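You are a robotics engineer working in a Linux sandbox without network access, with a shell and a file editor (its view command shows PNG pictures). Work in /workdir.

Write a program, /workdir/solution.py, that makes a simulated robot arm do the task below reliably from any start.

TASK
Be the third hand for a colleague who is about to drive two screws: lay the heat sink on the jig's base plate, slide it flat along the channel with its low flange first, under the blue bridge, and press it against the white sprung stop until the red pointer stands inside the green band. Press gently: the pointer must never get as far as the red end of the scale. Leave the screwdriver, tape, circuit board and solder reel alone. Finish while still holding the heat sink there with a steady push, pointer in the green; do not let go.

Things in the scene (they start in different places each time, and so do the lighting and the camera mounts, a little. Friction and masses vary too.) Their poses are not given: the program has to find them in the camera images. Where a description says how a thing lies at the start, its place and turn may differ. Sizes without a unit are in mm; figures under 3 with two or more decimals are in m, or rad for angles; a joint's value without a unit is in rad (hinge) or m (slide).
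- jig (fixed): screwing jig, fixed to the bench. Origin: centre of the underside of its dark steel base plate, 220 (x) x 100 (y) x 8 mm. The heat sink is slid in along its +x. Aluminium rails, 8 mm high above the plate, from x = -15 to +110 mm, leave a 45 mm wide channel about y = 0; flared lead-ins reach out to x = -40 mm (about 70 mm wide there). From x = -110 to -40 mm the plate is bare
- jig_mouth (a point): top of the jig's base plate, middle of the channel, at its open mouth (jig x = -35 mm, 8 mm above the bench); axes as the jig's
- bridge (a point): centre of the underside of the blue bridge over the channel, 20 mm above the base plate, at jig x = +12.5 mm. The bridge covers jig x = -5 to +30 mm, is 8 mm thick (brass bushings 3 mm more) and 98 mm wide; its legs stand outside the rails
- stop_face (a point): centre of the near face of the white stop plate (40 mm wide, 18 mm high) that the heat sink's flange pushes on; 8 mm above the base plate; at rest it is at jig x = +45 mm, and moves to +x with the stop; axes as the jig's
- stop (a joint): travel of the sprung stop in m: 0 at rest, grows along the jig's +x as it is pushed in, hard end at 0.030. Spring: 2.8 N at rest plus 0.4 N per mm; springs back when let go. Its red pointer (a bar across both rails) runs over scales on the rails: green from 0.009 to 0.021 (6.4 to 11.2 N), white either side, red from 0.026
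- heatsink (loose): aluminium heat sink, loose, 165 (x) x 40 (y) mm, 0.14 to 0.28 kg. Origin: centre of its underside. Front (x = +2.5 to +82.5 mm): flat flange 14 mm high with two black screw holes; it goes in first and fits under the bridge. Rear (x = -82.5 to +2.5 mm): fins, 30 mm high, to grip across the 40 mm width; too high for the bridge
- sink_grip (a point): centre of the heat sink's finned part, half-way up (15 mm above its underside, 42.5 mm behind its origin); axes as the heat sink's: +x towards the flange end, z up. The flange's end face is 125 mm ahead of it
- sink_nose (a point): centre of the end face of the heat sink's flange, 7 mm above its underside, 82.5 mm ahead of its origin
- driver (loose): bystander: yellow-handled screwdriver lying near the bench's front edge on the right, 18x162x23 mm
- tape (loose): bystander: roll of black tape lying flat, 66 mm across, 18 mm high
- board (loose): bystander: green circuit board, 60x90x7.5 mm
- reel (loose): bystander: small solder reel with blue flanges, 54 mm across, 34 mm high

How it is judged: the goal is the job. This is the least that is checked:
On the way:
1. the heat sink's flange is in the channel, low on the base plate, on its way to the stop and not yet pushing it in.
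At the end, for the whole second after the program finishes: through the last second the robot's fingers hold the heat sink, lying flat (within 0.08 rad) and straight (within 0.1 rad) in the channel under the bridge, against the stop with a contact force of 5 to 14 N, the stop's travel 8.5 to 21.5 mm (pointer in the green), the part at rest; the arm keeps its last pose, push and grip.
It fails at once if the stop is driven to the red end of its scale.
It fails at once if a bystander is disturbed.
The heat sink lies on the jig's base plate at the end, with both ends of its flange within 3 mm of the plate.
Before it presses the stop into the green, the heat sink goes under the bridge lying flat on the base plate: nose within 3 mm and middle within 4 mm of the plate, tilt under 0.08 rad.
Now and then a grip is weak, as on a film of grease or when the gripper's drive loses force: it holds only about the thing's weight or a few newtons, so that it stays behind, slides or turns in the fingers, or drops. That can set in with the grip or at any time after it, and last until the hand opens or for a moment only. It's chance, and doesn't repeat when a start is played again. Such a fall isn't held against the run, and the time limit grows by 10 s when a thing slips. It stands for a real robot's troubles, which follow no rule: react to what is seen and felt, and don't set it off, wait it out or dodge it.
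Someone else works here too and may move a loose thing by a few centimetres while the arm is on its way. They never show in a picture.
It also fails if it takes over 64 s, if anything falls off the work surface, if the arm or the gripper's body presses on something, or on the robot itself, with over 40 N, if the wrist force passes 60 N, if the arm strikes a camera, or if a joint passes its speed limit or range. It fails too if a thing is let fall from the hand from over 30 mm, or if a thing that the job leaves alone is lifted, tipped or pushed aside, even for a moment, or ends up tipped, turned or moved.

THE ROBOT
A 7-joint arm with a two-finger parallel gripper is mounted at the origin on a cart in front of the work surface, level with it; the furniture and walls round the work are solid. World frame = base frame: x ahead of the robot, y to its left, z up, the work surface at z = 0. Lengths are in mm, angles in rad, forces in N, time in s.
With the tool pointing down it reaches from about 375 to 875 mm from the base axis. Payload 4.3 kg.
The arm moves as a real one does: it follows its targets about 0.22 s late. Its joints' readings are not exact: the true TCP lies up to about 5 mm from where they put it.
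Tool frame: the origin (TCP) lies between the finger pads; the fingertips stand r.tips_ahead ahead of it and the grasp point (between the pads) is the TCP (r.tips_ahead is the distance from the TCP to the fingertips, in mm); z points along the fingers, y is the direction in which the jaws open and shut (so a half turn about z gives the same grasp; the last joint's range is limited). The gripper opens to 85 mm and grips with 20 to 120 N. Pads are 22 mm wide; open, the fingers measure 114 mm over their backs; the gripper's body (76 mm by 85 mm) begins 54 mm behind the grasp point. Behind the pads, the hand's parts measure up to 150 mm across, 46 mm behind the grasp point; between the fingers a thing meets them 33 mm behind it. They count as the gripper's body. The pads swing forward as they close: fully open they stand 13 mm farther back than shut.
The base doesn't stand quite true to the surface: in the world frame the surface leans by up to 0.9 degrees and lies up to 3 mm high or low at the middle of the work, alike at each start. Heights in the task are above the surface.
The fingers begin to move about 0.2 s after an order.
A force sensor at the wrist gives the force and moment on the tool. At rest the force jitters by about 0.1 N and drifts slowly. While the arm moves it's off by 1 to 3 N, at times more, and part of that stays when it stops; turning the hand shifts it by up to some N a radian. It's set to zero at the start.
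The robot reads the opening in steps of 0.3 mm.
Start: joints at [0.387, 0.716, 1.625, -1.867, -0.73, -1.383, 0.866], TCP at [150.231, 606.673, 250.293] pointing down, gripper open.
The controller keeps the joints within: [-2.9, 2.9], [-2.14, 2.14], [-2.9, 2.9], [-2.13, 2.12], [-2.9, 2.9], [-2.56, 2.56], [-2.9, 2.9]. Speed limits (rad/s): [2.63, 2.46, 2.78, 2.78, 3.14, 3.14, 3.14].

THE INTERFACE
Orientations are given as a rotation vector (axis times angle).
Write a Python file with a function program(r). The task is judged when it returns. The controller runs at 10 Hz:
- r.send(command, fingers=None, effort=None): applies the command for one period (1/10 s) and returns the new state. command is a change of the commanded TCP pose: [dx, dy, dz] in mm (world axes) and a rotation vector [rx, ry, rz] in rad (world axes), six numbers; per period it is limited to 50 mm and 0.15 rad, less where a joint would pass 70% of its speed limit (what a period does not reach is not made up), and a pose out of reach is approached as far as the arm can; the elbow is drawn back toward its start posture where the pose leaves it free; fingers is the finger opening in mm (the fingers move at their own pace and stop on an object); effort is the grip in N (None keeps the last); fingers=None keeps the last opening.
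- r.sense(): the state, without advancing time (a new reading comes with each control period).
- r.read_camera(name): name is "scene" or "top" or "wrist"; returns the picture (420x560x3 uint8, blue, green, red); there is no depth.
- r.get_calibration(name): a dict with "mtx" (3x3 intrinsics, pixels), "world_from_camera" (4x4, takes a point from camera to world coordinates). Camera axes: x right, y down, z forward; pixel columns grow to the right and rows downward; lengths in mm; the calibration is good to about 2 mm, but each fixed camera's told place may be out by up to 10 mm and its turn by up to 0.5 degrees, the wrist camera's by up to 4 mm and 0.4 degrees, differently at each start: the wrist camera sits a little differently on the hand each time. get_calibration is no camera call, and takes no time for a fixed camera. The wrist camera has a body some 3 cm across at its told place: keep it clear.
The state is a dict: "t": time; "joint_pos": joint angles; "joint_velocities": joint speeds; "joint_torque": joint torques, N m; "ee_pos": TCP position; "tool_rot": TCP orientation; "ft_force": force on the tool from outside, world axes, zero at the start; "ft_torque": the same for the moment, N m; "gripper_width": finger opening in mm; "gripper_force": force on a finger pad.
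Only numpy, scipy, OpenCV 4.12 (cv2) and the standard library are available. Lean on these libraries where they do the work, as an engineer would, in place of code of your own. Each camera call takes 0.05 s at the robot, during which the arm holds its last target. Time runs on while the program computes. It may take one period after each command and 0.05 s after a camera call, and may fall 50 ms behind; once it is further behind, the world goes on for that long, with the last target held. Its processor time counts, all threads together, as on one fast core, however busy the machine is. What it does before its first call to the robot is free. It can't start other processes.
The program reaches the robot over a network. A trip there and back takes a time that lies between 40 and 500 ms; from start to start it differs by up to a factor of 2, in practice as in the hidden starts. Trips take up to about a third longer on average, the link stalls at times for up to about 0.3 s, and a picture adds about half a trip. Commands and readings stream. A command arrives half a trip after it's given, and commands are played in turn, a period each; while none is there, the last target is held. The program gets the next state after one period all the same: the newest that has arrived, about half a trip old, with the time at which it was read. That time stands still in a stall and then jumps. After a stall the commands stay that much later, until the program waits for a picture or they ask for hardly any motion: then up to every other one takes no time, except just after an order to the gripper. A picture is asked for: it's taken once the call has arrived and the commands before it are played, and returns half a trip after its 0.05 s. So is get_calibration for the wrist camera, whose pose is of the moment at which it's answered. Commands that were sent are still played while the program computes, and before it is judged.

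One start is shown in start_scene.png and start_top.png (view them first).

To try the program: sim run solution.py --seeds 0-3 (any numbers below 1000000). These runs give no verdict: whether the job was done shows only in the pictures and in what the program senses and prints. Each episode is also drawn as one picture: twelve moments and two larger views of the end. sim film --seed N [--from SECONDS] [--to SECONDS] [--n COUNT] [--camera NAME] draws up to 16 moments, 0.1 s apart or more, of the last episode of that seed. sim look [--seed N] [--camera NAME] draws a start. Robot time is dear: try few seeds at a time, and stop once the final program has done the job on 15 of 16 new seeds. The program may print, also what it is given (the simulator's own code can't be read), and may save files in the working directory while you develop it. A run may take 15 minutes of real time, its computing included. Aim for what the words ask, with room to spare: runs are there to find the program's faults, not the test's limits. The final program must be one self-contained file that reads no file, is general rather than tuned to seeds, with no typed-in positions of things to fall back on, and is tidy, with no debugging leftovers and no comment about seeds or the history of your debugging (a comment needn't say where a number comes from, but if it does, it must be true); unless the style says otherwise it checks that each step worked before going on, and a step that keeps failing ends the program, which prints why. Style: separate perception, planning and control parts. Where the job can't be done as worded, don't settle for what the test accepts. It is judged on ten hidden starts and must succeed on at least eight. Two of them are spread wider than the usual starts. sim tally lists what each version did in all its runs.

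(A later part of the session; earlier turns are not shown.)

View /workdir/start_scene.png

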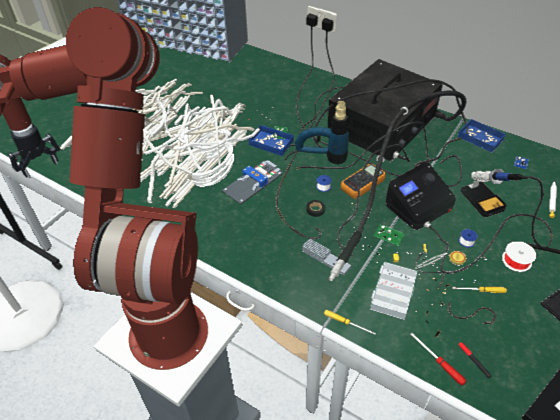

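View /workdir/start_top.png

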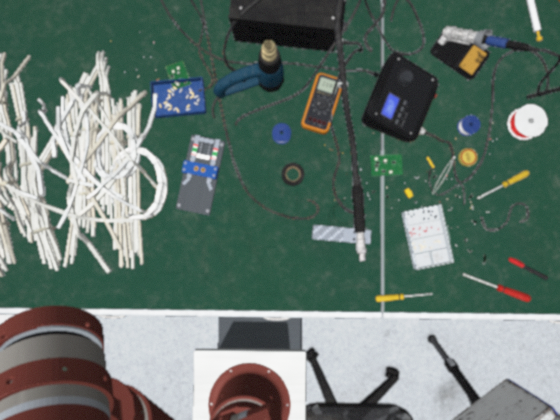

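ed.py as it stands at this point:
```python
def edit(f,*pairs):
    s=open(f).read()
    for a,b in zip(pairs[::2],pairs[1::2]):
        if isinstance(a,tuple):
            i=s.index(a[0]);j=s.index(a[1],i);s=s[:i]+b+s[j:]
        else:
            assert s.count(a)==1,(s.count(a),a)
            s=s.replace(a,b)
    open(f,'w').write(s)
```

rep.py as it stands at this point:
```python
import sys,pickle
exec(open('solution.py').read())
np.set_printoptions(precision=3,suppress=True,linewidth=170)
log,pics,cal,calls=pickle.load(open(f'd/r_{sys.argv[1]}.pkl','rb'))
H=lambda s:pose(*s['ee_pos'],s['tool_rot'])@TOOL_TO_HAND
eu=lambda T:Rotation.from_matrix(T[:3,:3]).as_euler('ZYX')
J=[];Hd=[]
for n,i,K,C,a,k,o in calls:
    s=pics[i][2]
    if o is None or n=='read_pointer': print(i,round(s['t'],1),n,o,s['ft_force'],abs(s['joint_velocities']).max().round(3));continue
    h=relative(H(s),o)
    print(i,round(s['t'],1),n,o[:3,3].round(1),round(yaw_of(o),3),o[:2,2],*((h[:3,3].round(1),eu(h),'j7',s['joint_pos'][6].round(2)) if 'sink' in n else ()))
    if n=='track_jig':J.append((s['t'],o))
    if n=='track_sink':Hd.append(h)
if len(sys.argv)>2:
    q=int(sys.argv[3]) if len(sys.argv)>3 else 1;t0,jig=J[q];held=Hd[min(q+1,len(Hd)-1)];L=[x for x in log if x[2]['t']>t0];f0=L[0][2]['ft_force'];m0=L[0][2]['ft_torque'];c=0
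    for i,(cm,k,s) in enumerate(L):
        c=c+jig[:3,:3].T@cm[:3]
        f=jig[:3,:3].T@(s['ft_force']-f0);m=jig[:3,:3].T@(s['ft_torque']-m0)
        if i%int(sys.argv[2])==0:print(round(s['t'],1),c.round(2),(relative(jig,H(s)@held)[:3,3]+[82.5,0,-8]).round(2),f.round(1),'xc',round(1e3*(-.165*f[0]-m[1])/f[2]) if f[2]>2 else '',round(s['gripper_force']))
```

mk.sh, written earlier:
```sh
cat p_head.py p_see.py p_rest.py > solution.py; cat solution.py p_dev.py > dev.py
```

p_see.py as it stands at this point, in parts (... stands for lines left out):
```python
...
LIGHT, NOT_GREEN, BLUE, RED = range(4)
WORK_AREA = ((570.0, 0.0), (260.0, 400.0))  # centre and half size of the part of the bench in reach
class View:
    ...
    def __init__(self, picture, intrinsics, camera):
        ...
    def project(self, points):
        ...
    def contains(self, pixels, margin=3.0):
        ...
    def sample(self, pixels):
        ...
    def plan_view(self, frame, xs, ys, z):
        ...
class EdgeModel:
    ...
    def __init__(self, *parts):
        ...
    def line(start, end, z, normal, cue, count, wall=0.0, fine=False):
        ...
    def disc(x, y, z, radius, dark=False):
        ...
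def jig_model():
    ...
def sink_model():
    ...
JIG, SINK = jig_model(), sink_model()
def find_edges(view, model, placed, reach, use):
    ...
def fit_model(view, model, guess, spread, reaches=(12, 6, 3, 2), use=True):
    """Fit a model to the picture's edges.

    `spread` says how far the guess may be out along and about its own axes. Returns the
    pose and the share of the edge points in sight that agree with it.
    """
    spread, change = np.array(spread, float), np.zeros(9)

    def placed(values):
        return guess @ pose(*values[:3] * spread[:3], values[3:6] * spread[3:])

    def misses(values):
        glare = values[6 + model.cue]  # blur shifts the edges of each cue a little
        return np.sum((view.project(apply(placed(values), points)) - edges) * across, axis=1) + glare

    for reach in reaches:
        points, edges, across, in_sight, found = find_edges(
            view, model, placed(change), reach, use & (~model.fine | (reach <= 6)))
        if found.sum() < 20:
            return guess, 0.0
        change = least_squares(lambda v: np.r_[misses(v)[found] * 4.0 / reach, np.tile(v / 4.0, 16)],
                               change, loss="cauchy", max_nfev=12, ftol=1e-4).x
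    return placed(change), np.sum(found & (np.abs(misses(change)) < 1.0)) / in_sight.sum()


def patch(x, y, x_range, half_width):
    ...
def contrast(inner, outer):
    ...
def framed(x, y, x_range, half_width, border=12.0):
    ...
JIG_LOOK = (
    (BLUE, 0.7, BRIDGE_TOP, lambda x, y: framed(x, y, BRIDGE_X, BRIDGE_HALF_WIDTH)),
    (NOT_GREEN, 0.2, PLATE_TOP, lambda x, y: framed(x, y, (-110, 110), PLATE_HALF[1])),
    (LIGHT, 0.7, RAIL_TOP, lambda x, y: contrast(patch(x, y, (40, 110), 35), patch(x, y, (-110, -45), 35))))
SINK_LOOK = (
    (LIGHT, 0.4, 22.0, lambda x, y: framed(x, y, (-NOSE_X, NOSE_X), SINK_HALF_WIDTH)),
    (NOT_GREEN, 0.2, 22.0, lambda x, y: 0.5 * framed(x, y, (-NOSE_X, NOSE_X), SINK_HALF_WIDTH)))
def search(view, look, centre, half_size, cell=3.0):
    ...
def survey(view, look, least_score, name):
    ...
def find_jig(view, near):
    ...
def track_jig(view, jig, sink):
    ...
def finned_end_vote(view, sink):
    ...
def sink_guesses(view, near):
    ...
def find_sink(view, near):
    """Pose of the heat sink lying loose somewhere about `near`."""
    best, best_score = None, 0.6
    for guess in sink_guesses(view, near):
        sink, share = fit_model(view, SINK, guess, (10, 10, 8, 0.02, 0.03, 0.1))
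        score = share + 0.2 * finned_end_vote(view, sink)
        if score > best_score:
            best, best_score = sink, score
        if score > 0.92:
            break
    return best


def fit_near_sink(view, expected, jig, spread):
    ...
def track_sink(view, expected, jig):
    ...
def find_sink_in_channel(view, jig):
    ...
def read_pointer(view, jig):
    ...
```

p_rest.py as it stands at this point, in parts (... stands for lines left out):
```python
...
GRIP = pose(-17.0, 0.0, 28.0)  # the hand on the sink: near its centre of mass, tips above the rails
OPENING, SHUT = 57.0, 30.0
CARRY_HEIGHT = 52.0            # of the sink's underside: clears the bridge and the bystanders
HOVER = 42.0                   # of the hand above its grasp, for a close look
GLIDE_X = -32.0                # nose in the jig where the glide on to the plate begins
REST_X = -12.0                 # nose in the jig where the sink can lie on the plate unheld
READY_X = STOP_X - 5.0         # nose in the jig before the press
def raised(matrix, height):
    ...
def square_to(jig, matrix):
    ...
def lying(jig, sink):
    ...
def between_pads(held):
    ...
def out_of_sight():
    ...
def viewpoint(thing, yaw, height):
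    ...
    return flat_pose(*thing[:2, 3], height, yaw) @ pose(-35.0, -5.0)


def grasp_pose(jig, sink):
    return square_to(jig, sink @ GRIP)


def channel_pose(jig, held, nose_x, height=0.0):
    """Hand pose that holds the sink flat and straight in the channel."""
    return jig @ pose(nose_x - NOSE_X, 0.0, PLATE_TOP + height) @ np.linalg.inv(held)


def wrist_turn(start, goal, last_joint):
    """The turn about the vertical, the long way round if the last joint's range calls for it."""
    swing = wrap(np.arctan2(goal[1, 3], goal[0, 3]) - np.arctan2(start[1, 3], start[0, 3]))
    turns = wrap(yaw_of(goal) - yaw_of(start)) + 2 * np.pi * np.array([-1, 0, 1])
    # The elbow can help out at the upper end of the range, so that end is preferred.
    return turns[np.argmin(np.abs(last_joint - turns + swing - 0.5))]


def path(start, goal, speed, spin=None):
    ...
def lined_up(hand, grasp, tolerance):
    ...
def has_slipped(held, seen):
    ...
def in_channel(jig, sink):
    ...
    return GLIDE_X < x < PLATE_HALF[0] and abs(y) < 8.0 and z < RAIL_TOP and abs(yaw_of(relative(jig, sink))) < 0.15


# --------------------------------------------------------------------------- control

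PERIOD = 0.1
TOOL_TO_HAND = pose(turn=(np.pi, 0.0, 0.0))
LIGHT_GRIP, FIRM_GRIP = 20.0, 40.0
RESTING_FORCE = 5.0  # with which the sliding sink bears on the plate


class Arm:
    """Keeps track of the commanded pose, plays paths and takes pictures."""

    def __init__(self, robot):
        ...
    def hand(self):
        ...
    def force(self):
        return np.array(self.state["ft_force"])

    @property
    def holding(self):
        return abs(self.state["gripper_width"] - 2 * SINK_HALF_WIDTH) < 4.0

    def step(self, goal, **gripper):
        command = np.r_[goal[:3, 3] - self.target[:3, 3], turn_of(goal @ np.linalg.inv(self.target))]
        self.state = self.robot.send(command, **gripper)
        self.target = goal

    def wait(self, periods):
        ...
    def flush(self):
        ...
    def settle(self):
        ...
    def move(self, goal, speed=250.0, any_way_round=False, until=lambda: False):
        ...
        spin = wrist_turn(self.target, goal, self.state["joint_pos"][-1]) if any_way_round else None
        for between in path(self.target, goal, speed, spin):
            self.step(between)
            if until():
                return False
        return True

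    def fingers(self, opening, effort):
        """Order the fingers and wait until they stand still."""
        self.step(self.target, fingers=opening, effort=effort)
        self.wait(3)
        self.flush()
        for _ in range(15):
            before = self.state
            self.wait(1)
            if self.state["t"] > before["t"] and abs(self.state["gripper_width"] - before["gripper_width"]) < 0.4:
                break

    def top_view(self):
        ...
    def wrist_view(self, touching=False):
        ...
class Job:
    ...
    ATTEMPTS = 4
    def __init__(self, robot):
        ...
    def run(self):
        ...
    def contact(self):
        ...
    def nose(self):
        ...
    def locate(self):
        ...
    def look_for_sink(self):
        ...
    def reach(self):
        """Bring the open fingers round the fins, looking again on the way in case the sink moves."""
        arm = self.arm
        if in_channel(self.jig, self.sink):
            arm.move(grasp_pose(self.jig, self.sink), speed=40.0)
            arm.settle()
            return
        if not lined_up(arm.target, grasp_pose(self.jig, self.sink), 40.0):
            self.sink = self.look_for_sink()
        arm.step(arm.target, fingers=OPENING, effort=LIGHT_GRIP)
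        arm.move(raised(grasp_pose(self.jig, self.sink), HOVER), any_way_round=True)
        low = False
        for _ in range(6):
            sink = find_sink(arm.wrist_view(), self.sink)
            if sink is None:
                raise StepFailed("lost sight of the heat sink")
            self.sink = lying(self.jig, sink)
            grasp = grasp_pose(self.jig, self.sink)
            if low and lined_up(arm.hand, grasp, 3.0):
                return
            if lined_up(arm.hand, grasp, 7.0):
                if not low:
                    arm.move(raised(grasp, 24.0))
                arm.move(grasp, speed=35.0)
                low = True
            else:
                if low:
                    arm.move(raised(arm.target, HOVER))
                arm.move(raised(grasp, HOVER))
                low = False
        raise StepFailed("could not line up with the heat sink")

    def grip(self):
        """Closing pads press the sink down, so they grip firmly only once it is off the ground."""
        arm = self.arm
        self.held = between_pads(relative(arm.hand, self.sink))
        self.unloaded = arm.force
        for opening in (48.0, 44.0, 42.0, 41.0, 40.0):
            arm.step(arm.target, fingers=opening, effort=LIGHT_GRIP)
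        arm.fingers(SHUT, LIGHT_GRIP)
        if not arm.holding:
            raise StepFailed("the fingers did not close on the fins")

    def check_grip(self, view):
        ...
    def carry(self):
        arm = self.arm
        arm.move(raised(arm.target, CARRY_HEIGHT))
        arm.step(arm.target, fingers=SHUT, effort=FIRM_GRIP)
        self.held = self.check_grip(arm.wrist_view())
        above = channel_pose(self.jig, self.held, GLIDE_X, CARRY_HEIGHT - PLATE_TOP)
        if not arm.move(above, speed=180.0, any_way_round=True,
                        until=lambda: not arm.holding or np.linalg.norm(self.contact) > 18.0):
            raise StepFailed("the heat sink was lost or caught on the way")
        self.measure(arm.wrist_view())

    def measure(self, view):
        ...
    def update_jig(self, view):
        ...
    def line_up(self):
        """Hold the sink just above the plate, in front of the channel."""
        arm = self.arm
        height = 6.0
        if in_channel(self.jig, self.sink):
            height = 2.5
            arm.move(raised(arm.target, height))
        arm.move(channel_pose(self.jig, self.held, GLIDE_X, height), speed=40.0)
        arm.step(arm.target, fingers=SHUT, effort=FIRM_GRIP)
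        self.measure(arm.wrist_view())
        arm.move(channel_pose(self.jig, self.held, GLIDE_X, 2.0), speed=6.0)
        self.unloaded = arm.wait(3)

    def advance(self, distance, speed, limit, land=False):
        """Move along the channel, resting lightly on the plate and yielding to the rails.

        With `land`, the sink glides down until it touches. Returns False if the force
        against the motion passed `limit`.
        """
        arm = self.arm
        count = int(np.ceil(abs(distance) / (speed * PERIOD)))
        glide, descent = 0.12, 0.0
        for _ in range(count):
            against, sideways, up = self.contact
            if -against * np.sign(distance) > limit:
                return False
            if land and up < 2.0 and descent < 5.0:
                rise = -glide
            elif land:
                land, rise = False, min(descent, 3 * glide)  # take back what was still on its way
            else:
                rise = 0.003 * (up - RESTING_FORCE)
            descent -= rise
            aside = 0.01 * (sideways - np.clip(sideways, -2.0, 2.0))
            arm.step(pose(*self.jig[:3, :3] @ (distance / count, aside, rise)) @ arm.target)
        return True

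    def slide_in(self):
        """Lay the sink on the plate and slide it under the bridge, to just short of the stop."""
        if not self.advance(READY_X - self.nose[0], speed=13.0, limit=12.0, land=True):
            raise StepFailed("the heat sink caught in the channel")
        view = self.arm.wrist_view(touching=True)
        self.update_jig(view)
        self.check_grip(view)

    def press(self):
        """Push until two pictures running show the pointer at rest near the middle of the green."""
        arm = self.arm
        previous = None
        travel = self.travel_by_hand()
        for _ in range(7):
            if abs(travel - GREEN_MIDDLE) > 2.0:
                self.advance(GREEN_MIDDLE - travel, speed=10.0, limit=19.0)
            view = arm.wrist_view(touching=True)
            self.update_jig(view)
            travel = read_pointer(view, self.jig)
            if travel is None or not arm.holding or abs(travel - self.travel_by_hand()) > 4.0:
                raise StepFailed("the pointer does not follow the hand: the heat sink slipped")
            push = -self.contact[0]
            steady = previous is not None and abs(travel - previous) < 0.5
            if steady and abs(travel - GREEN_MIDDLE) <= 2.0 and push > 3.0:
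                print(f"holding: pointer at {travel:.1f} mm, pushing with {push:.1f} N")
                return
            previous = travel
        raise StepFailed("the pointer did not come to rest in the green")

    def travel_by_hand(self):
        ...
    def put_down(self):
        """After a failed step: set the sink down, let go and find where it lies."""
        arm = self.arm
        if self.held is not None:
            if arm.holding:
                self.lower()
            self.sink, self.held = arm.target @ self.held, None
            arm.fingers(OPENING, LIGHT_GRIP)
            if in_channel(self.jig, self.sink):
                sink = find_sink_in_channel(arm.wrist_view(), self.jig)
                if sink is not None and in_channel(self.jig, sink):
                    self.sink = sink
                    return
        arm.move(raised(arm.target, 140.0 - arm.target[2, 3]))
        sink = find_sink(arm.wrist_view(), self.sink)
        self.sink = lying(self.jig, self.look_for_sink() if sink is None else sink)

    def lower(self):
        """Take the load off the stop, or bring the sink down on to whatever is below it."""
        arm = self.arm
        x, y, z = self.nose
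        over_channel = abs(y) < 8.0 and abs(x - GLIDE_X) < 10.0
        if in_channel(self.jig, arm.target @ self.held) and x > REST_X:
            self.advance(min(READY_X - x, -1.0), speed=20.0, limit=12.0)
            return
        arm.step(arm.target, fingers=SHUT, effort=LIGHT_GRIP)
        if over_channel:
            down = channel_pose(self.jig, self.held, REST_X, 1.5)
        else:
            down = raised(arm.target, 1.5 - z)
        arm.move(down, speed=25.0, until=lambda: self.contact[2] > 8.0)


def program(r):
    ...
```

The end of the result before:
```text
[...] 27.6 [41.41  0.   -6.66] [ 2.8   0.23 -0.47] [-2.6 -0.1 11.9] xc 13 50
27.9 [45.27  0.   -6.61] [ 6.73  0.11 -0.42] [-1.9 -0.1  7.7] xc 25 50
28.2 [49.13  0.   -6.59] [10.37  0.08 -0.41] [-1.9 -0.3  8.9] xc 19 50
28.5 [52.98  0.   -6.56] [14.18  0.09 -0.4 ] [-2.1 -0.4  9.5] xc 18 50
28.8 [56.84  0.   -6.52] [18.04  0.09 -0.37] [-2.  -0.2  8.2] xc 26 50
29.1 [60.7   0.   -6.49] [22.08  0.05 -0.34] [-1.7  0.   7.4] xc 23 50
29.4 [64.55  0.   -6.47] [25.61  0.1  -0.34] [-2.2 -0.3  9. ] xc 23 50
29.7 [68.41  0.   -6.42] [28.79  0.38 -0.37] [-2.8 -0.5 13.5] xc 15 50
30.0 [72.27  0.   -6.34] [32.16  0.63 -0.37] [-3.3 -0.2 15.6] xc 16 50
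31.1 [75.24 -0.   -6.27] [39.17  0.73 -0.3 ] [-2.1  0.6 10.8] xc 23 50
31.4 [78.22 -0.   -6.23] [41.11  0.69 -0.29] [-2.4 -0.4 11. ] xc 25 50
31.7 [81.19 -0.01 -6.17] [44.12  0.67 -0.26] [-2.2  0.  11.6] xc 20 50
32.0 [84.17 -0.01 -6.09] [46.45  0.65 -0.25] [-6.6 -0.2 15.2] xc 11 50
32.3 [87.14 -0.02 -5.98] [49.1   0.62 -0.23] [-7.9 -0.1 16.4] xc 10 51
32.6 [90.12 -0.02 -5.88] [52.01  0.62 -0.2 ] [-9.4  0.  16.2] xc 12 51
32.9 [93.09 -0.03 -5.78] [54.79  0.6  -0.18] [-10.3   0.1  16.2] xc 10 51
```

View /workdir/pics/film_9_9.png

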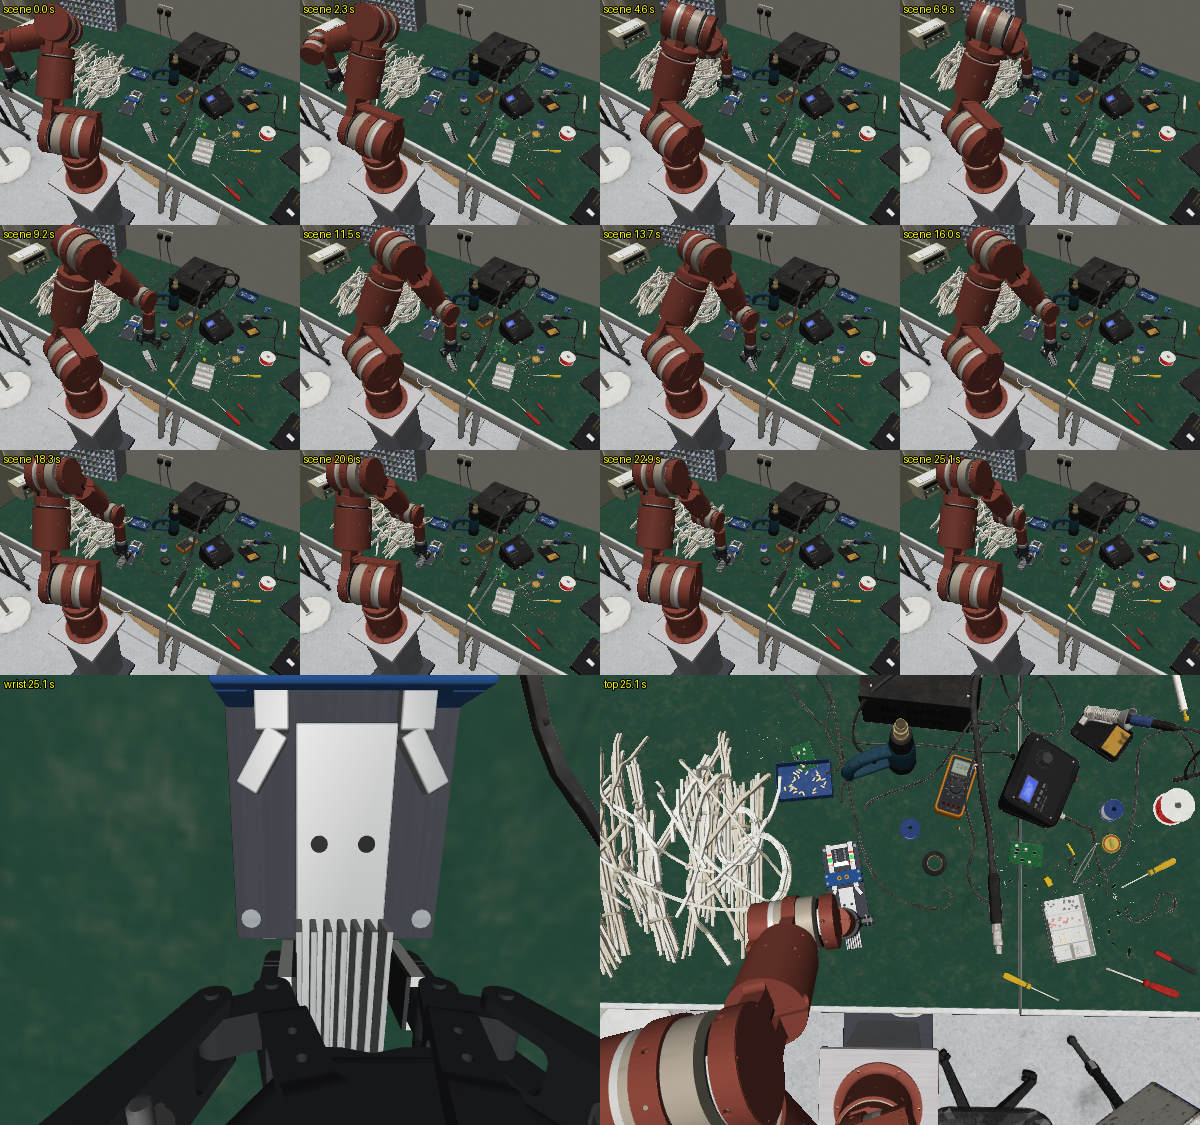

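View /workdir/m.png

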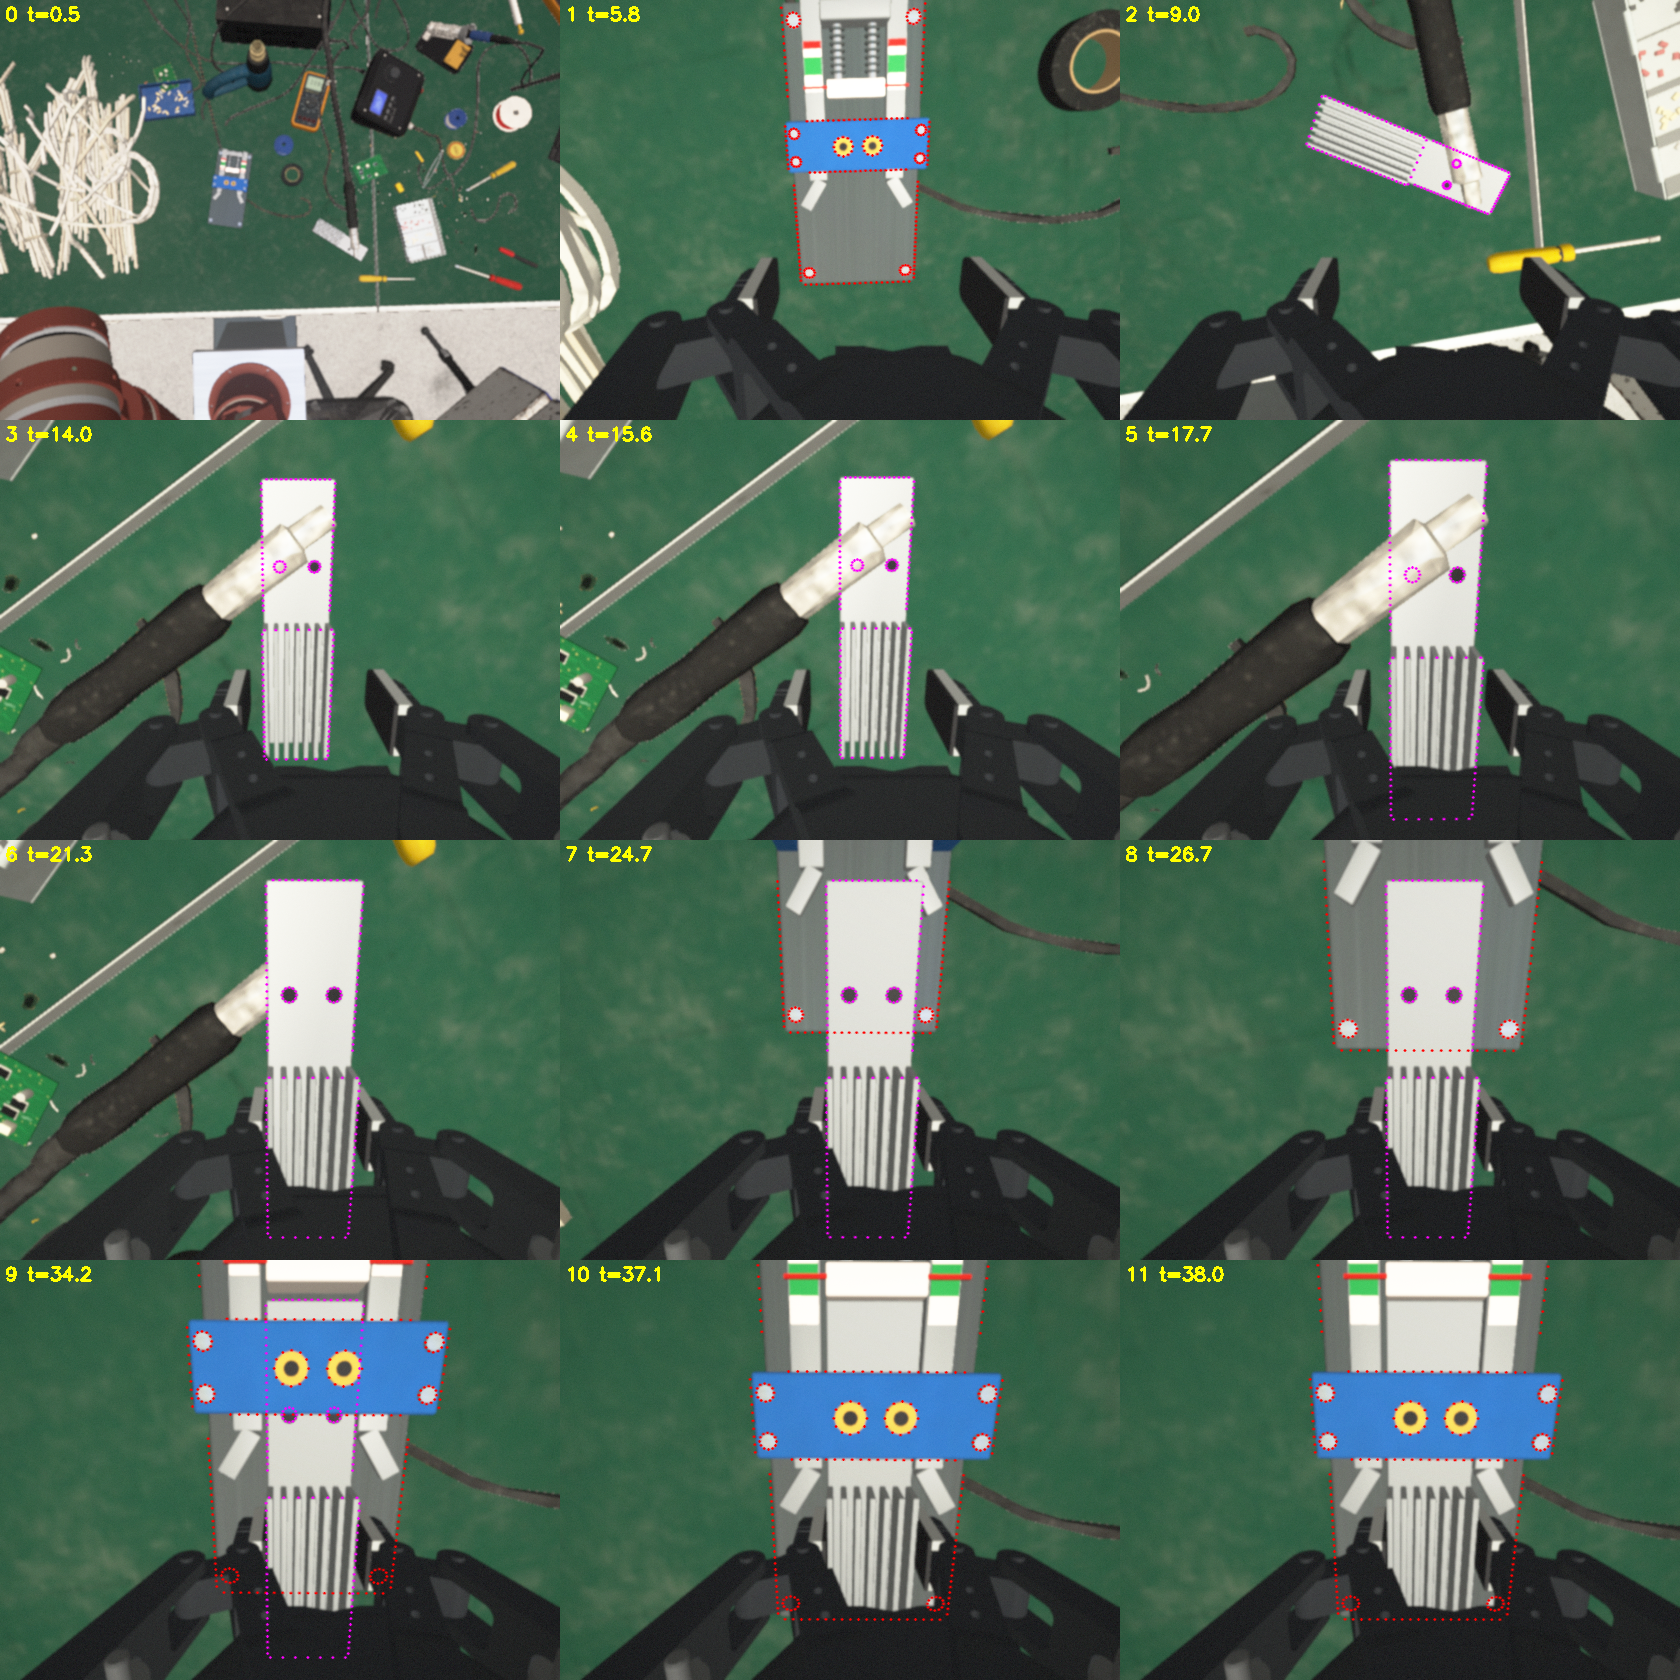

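```bash
cd /workdir; python3 - <<'E'
from ed import edit
edit('p_see.py','''    return placed(change), np.sum(found & (np.abs(misses(change)) < 1.0)) / in_sight.sum()
''','''    agree = found & (np.abs(misses(change)) < 1.0)
    crosswise = np.abs(model.normals[:, 0]) > 0.4
    shares = [agree[part].sum() / max(in_sight[part].sum(), 1) for part in (crosswise, ~crosswise)]
    return placed(change), np.mean(shares)
''','''pose and the share of the edge points in sight that agree with it.
''','''pose and the share of the edge points in sight that agree with it, in which crosswise
    and lengthwise edges weigh the same.
''',"best, best_score = None, 0.6","best, best_score = None, 0.55")
edit('p_rest.py',
"LIGHT_GRIP, FIRM_GRIP = 20.0, 40.0\n","GRIP_FORCE = 20.0    # light, so that the pads give way before the stiff arm can press hard\n",
'''        """Closing pads press the sink down, so they grip firmly only once it is off the ground."""''','''        """Close slowly: the pads swing forward as they close and press the sink down."""''',
'''CARRY_HEIGHT))
        arm.step(arm.target, fingers=SHUT, effort=FIRM_GRIP)
''','''CARRY_HEIGHT))
''','''        arm.step(arm.target, fingers=SHUT, effort=FIRM_GRIP)
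''','','''        arm.step(arm.target, fingers=SHUT, effort=LIGHT_GRIP)
''','',
"def step(self, goal, **gripper):","def step(self, goal, fingers=None):",
"send(command, **gripper)","send(command, fingers=fingers, effort=None if fingers is None else GRIP_FORCE)",
"def fingers(self, opening, effort):","def fingers(self, opening):","fingers=opening, effort=effort)","fingers=opening)",
('def channel_pose','def wrist_turn'),'''def channel_pose(jig, held, nose_x, height):
    """Hand pose that holds the sink straight in the channel, the nose dipped by a hair.

    The nose then touches first and softly, as the sink can pivot between the pads.
    """
    level = jig @ pose(nose_x - NOSE_X, 0.0, PLATE_TOP + height) @ np.linalg.inv(held)
    return level @ pose(turn=(0.0, NOSE_DIP, 0.0))


''',"READY_X = ","NOSE_DIP = 0.008               # rad\nREADY_X = ",
"GLIDE_X, 2.0), speed=6.0","GLIDE_X, 1.9), speed=6.0",
("    def advance(","        view = self.arm.wrist_view(touching=True)"),'''    def advance(self, distance, speed, limit, descent=0.0):
        """Move along the channel, settling lightly on the plate and yielding to the rails.

        The first `descent` of the way down is a quicker glide. Returns False if the force
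        against the motion passed `limit`.
        """
        arm = self.arm
        count = int(np.ceil(abs(distance) / (speed * PERIOD)))
        for _ in range(count):
            along, sideways, up = self.contact
            if -along * np.sign(distance) > limit:
                return False
            glide = np.clip(descent, -0.5, 0.12 if up < RESTING_FORCE else 0.0)
            descent = descent - glide if glide else 0.0
            rise = 0.004 * (up - RESTING_FORCE) - glide
            aside = 0.01 * (sideways - np.clip(sideways, -2.0, 2.0))
            arm.step(pose(*self.jig[:3, :3] @ (distance / count, aside, rise)) @ arm.target)
        return True

    def slide_in(self):
        """Lay the sink on the plate and slide it under the bridge, to just short of the stop."""
        if not self.advance(READY_X - self.nose[0], speed=13.0, limit=14.0, descent=1.0):
            raise StepFailed("the heat sink caught in the channel")
''',
'''            if abs(travel - GREEN_MIDDLE) > 2.0:
                self.advance(GREEN_MIDDLE - travel, speed=10.0, limit=19.0)''','''            if abs(travel - GREEN_MIDDLE) > 3.0:
                self.advance(GREEN_MIDDLE - travel, speed=10.0, limit=19.0)''',
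"travel = self.travel_by_hand()\n","travel = self.travel_by_hand() - 1.0  # the arm gives a little under the spring's load\n",
"<= 2.0 and push","<= 3.0 and push")
s=open('p_rest.py').read().replace(", effort=LIGHT_GRIP","").replace(", LIGHT_GRIP","");open('p_rest.py','w').write(s)
E
sh mk.sh; sim run dev.py --seeds 9-12 | tee out.txt; for n in $(grep LOG out.txt | awk '{print $2}'); do python3 rep.py $n 4 | grep -v find_; done
```

```text
seed 9: stopped at 25.53 s: the force at the wrist passed 60 N (25.53 s, 0.91 s of it while the program computed)
  peaks (forces smoothed over 0.04 s; joint_speed as a share of its limit): {'wrist_N': 60.59, 'joint_speed': 0.63}; upsets: ['heatsink was moved 22 mm at 7.7 s']
  printed:
    LOG d3d6a
    25.4 s: the heat sink caught in the channel
seed 10: ran (39.54 s, 1.44 s of it while the program computed)
  peaks (forces smoothed over 0.04 s; joint_speed as a share of its limit): {'wrist_N': 17.87, 'joint_speed': 0.64}
  printed:
    LOG c70fd
    holding: pointer at 14.3 mm, pushing with 11.3 N
seed 11: ran (35.39 s, 0.92 s of it while the program computed)
  peaks (forces smoothed over 0.04 s; joint_speed as a share of its limit): {'wrist_N': 59.87, 'joint_speed': 0.64}
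  printed:
    LOG e9ff5
    holding: pointer at 12.0 mm, pushing with 9.7 N
seed 12: ran (33.6 s, 0.82 s of it while the program computed)
  peaks (forces smoothed over 0.04 s; joint_speed as a share of its limit): {'wrist_N': 50.13, 'joint_speed': 0.65}
  printed:
    LOG f8948
    holding: pointer at 15.2 mm, pushing with 9.0 N
seed 9 drawn, picture: /workdir/pics/film_13_9.png
seed 10 drawn, picture: /workdir/pics/film_13_10.png
seed 11 drawn, picture: /workdir/pics/film_13_11.png
seed 12 drawn, picture: /workdir/pics/film_13_12.png
4 run
5 16.5 track_sink [ 419.3 -156.4   54.6] 0.936 [-0.01  -0.002] [ 17.   -0.6 -27.9] [-0.002  0.     0.   ] j7 -1.25
6 20.4 track_sink [481.5  82.   55.6] 0.182 [-0.004 -0.   ] [ 16.9  -0.6 -27.9] [-0.002  0.     0.   ] j7 -0.07
6 20.4 track_jig [594.4 103.4   3.7] 0.183 [-0.011 -0.002]
7 22.3 track_sink [481.7  82.6  16.6] 0.183 [-0.004 -0.001] [ 16.9  -0.6 -27.8] [-0.001  0.     0.   ] j7 -0.07
7 22.3 track_jig [594.2 103.2   3.7] 0.182 [-0.009 -0.001]
22.4 [-0.02 -0.   -0.2 ] [-31.93   0.1    5.69] [0. 0. 0.] xc  21
22.8 [-0.27 -0.08 -3.31] [-32.05  -0.05   5.25] [-0.2 -0.1  0.2] xc  21
23.2 [-0.34 -0.1  -4.07] [-33.17  -0.18   2.05] [-0.1 -0.2 -0.1] xc  21
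23.6 [ 3.53 -0.1  -4.49] [-33.36  -0.21   1.28] [ 0.1 -0.1  0.1] xc  21
24.0 [ 8.69 -0.1  -5.04] [-28.18  -0.05   0.72] [ 0.7 -0.4 -0.1] xc  21
24.4 [13.85 -0.1  -5.27] [-24.18   0.01   0.46] [-0.3 -0.3  1.6] xc  21
24.8 [19.01 -0.1  -5.32] [-18.8   -0.09   0.22] [-0.8  0.1  2.9] xc 84 21
25.2 [24.17 -0.09 -5.19] [-15.02  -0.49  -0.27] [-11.8   2.8  44.1] xc 0 26
6 21.2 track_sink [ 466.8 -268.3   52.1] -2.149 [-0.007 -0.008] [ 16.6   3.4 -28.1] [-0.002  0.001  0.   ] j7 2.01
7 24.6 track_sink [499.2  67.2  52.6] -0.164 [ 0.001 -0.009] [ 16.6   3.4 -28.3] [-0.003  0.001  0.   ] j7 0.7
7 24.6 track_jig [613.5  49.6   0.3] -0.164 [-0.006 -0.008]
8 26.7 track_sink [500.7  68.5  13.5] -0.163 [ 0.002 -0.009] [ 16.6   3.4 -28.3] [-0.002  0.001  0.   ] j7 0.73
8 26.7 track_jig [613.8  49.2   0.6] -0.163 [-0.004 -0.009]
9 34.2 track_jig [613.9  49.3   1.8] -0.163 [-0.004 -0.009]
9 34.2 track_sink [572.3  56.1   9.6] -0.163 [ 0.004 -0.01 ] [ 16.8   3.5 -27.4] [-0.004  0.001  0.   ] j7 0.71
10 37.2 track_jig [614.1  49.1   1.9] -0.164 [-0.003 -0.008]
10 37.2 read_pointer 14.300000000000015 [-9.874  3.324  9.938] 0.001
11 38.1 track_jig [614.1  49.1   1.9] -0.163 [-0.004 -0.008]
11 38.1 read_pointer 14.300000000000015 [-10.081   3.435  10.024] 0.001
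26.8 [ 0.   -0.05 -0.22] [-32.23   0.77   5.14] [0. 0. 0.] xc  21
27.2 [ 0.06 -0.71 -3.12] [-32.16   0.75   5.14] [-0.1 -0.2  0.3] xc  21
27.6 [ 0.06 -0.76 -3.34] [-32.06   0.45   2.42] [-0.3 -0.   0.1] xc  21
28.0 [ 5.22 -0.76 -3.9 ] [-32.14   0.33   1.87] [-0.2 -0.1  0.2] xc  21
28.4 [10.38 -0.76 -4.46] [-27.02   0.68   1.44] [-0.4  0.1 -0.1] xc  21
28.8 [15.54 -0.76 -4.58] [-23.03   0.03   0.85] [-0.3 -0.1 -0. ] xc  21
29.1 [20.7  -0.76 -4.66] [-18.49  -0.     0.59] [-0.3 -0.1  0.4] xc  21
29.6 [25.86 -0.76 -4.73] [-12.88   0.     0.49] [-0.5 -0.2  1. ] xc  21
30.0 [31.01 -0.76 -4.79] [-7.77  0.01  0.42] [-0.8 -0.2  1.8] xc  21
30.4 [36.17 -0.76 -4.85] [-3.04  0.01  0.36] [-0.4 -0.2  1.8] xc  21
30.8 [41.33 -0.76 -4.89] [2.65 0.01 0.3 ] [-0.8 -0.2  2.6] xc 86 21
31.2 [46.49 -0.76 -4.93] [7.81 0.   0.25] [-0.9  0.1  2.7] xc 99 21
31.6 [51.65 -0.76 -4.97] [12.97  0.01  0.21] [-1.  -0.2  2.8] xc 109 21
32.0 [56.81 -0.76 -5.  ] [18.13  0.01  0.17] [-0.6  0.   3.4] xc 71 21
32.4 [61.97 -0.76 -5.02] [23.28  0.    0.14] [-1.2 -0.   3.8] xc 87 21
32.7 [67.13 -0.76 -5.03] [26.95  0.01  0.13] [-1.5  0.   5. ] xc 71 21
33.2 [72.29 -0.76 -5.  ] [33.36  0.    0.16] [-2.1 -0.   7.7] xc 46 22
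34.6 [76.26 -0.76 -4.94] [40.25  0.01  0.23] [-2.1  0.6  8.9] xc 35 22
35.0 [80.24 -0.76 -4.88] [43.31  0.08  0.26] [-2.7  0.2 10.7] xc 30 22
35.4 [84.22 -0.76 -4.78] [46.99 -0.06  0.25] [-6.9  0.5 13.1] xc 21 22
35.8 [88.19 -0.76 -4.63] [50.69 -0.11  0.28] [-8.2  0.8 14.2] xc 11 22
36.1 [92.17 -0.76 -4.49] [53.97 -0.14  0.32] [-9.5  0.8 14. ] xc 14 22
5 17.9 track_sink [611.  -58.4  53.8] -1.025 [-0.007  0.   ] [ 17.4  -0.1 -28.6] [ 0.  0. -0.] j7 1.68
6 20.8 track_sink [424.8 129.9  52.6] 0.075 [-0.002  0.002] [ 17.5  -0.1 -28.9] [-0.001  0.     0.   ] j7 0.28
6 20.8 track_jig [538.6 139.6   0.3] 0.076 [-0.007  0.002]
7 22.7 track_sink [423.9 130.7  13.4] 0.077 [0.001 0.003] [ 17.5  -0.1 -28.9] [0. 0. 0.] j7 0.24
7 22.7 track_jig [538.5 139.7  -0. ] 0.077 [-0.004  0.002]
8 30.1 track_jig [538.7 140.    1.2] 0.076 [-0.003  0.001]
8 30.1 track_sink [496.2 136.4   9.1] 0.077 [0.004 0.003] [ 17.8   0.  -27.8] [ 0.  0. -0.] j7 0.27
9 33.2 track_jig [538.8 140.    1.3] 0.077 [-0.003  0.002]
9 33.2 read_pointer 12.000000000000014 [-10.364  -0.837   4.677] 0.001
10 34.0 track_jig [538.8 140.    1.3] 0.077 [-0.003  0.002]
10 34.0 read_pointer 12.000000000000014 [-10.391  -0.939   5.227] 0.001
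22.8 [ 0.01  0.01 -0.2 ] [-32.51  -0.23   5.72] [0. 0. 0.] xc  20
23.2 [ 0.18  0.14 -3.34] [-32.5   -0.25   5.43] [ 0.  -0.2  0.3] xc  20
23.6 [ 0.22  0.17 -4.11] [-33.33  -0.76   2.63] [-0.4  0.1  0. ] xc  20
24.0 [ 4.09  0.17 -4.53] [-33.53  -0.08   1.44] [-0.3  0.   0.1] xc  20
24.4 [ 9.25  0.17 -5.07] [-31.06  -0.74   0.38] [-1.1  0.2  3.4] xc 101 21
24.9 [14.41  0.17 -5.28] [-24.04  -0.06   0.51] [-1.3 -0.5  2.1] xc 151 21
25.2 [19.57  0.17 -5.32] [-18.99  -0.01   0.39] [-0.9 -0.5  3. ] xc 95 21
25.6 [24.73  0.17 -5.35] [-13.5   -0.02   0.34] [-0.9 -0.1  3.4] xc 91 21
26.0 [29.89  0.17 -5.37] [-8.34 -0.03  0.31] [-1.2 -0.2  3.4] xc 112 21
26.4 [35.05  0.17 -5.39] [-3.08 -0.03  0.29] [-1.4 -0.3  3.9] xc 100 21
26.9 [40.21  0.17 -5.41] [ 2.08 -0.03  0.27] [-1.4 -0.1  4. ] xc 101 21
27.2 [45.37  0.17 -5.43] [ 7.13 -0.03  0.25] [-1.2 -0.4  4. ] xc 99 21
27.6 [50.53  0.17 -5.44] [12.4  -0.03  0.23] [-1.5 -0.7  4.2] xc 107 21
28.0 [55.69  0.17 -5.46] [17.33 -0.02  0.2 ] [-1.5 -0.   3.8] xc 105 21
28.4 [60.85  0.17 -5.48] [22.61 -0.02  0.2 ] [-1.4  0.   3.6] xc 115 21
28.8 [66.01  0.17 -5.5 ] [27.78 -0.03  0.18] [-1.4 -0.3  4.3] xc 93 21
29.2 [71.16  0.17 -5.51] [33.04 -0.    0.16] [-1.4 -0.3  4.2] xc 99 21
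30.5 [75.37  0.17 -5.53] [39.87  0.07  0.12] [-1.5 -0.4  4.1] xc 101 21
30.9 [79.25  0.18 -5.22] [41.28 -0.48 -0.45] [-13.5   1.6  48.9] xc -2 27
31.2 [83.14  0.18 -4.44] [43.77 -0.98 -1.15] [-16.3   1.9  58.7] xc -3 28
31.6 [87.03  0.18 -3.82] [47.17 -0.98 -1.06] [-12.    0.1  30.4] xc -1 25
32.1 [90.91  0.18 -3.55] [51.31 -0.88 -0.97] [-8.1 -1.3  9.8] xc 9 22
5 15.0 track_sink [ 433.6 -101.8   55.6] 0.806 [-0.005 -0.007] [ 18.3   1.1 -27.9] [-0.007 -0.001 -0.   ] j7 -1.03
6 19.0 track_sink [418.8 181.7  56.1] -0.152 [ 0.001 -0.007] [ 18.2   1.1 -28.2] [-0.009 -0.     0.   ] j7 0.3
6 19.0 track_jig [531.9 165.3   3.5] -0.149 [-0.005 -0.006]
7 21.0 track_sink [418.4 182.3  17. ] -0.148 [ 0.002 -0.007] [ 18.3   1.  -28.2] [-0.008 -0.     0.   ] j7 0.27
7 21.0 track_jig [531.8 165.    3.2] -0.149 [-0.003 -0.007]
8 28.4 track_jig [532.1 165.    5. ] -0.15 [-0.002 -0.008]
8 28.4 track_sink [489.8 171.1  13.5] -0.147 [ 0.006 -0.008] [ 18.4   1.2 -27. ] [-0.005 -0.     0.   ] j7 0.55
9 31.4 track_jig [532.4 164.9   5.2] -0.15 [-0.003 -0.008]
9 31.4 read_pointer 15.150000000000016 [-8.578  3.548  0.395] 0.002
10 32.2 track_jig [532.4 164.9   5.2] -0.151 [-0.003 -0.009]
10 32.2 read_pointer 15.150000000000016 [-8.731  3.565  0.399] 0.001
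21.1 [-0.   -0.02 -0.2 ] [-32.17   0.34   5.81] [0. 0. 0.] xc  21
21.5 [-0.02 -0.35 -3.36] [-32.13   0.37   5.64] [0.1 0.1 0. ] xc  21
21.9 [-0.02 -0.43 -4.14] [-32.45  -0.16   2.61] [-0.1 -0.1  0.1] xc  21
22.3 [ 3.85 -0.43 -4.56] [-32.46  -0.29   1.63] [0.1 0.1 0. ] xc  21
22.7 [ 9.01 -0.43 -5.11] [-30.73  -1.96   0.41] [-0.5 -0.   1.7] xc  21
23.1 [14.17 -0.43 -5.34] [-23.9   -0.15   0.58] [-0.6 -0.2  1.4] xc  21
23.4 [19.33 -0.43 -5.39] [-18.91  -0.03   0.42] [-0.5  0.2  1.9] xc  21
23.9 [24.48 -0.43 -5.44] [-13.82  -0.41  -0.17] [-0.4  0.1  2.9] xc 67 21
24.3 [29.64 -0.41 -5.01] [-10.03  -1.2   -0.71] [-13.4   1.   47.4] xc -3 26
24.7 [34.8  -0.41 -4.38] [-4.78 -1.28 -0.59] [-8.4  0.2 31. ] xc -2 24
25.1 [39.96 -0.41 -4.12] [ 0.34 -1.24 -0.47] [-2.2 -0.2  7. ] xc 25 22
25.5 [45.12 -0.41 -4.16] [ 6.45 -0.46  1.23] [-0.1 -0.2  0.1] xc  21
25.9 [50.28 -0.41 -4.24] [11.6  -0.38  1.46] [-0.2  0.3  0.1] xc  21
26.3 [55.44 -0.41 -4.32] [17.38 -0.14  1.49] [ 0.1 -0.2  0.2] xc  21
26.7 [60.6  -0.41 -4.4 ] [22.67 -0.03  1.42] [-0.1  0.1  0.2] xc  21
27.1 [65.76 -0.41 -4.48] [28.24  0.19  1.36] [-0.1 -0.   0.1] xc  21
27.4 [70.92 -0.41 -4.56] [33.33  0.36  1.29] [ 0.   0.1 -0. ] xc  21
28.7 [75.12 -0.41 -4.64] [39.85  0.1   1.11] [ 0.  -0.   0.1] xc  21
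29.1 [79.   -0.42 -4.72] [43.58  0.68  1.42] [ 0.2 -0.1  0.1] xc  21
29.5 [82.89 -0.42 -4.79] [47.85  0.94  1.51] [-4.3 -1.3  0.2] xc  21
29.9 [86.77 -0.43 -4.87] [50.35  0.21  1.  ] [-4.9  1.4  0.7] xc  21
30.3 [90.66 -0.43 -4.94] [54.15  0.14  0.88] [-6.5  1.3  0.9] xc  21
```

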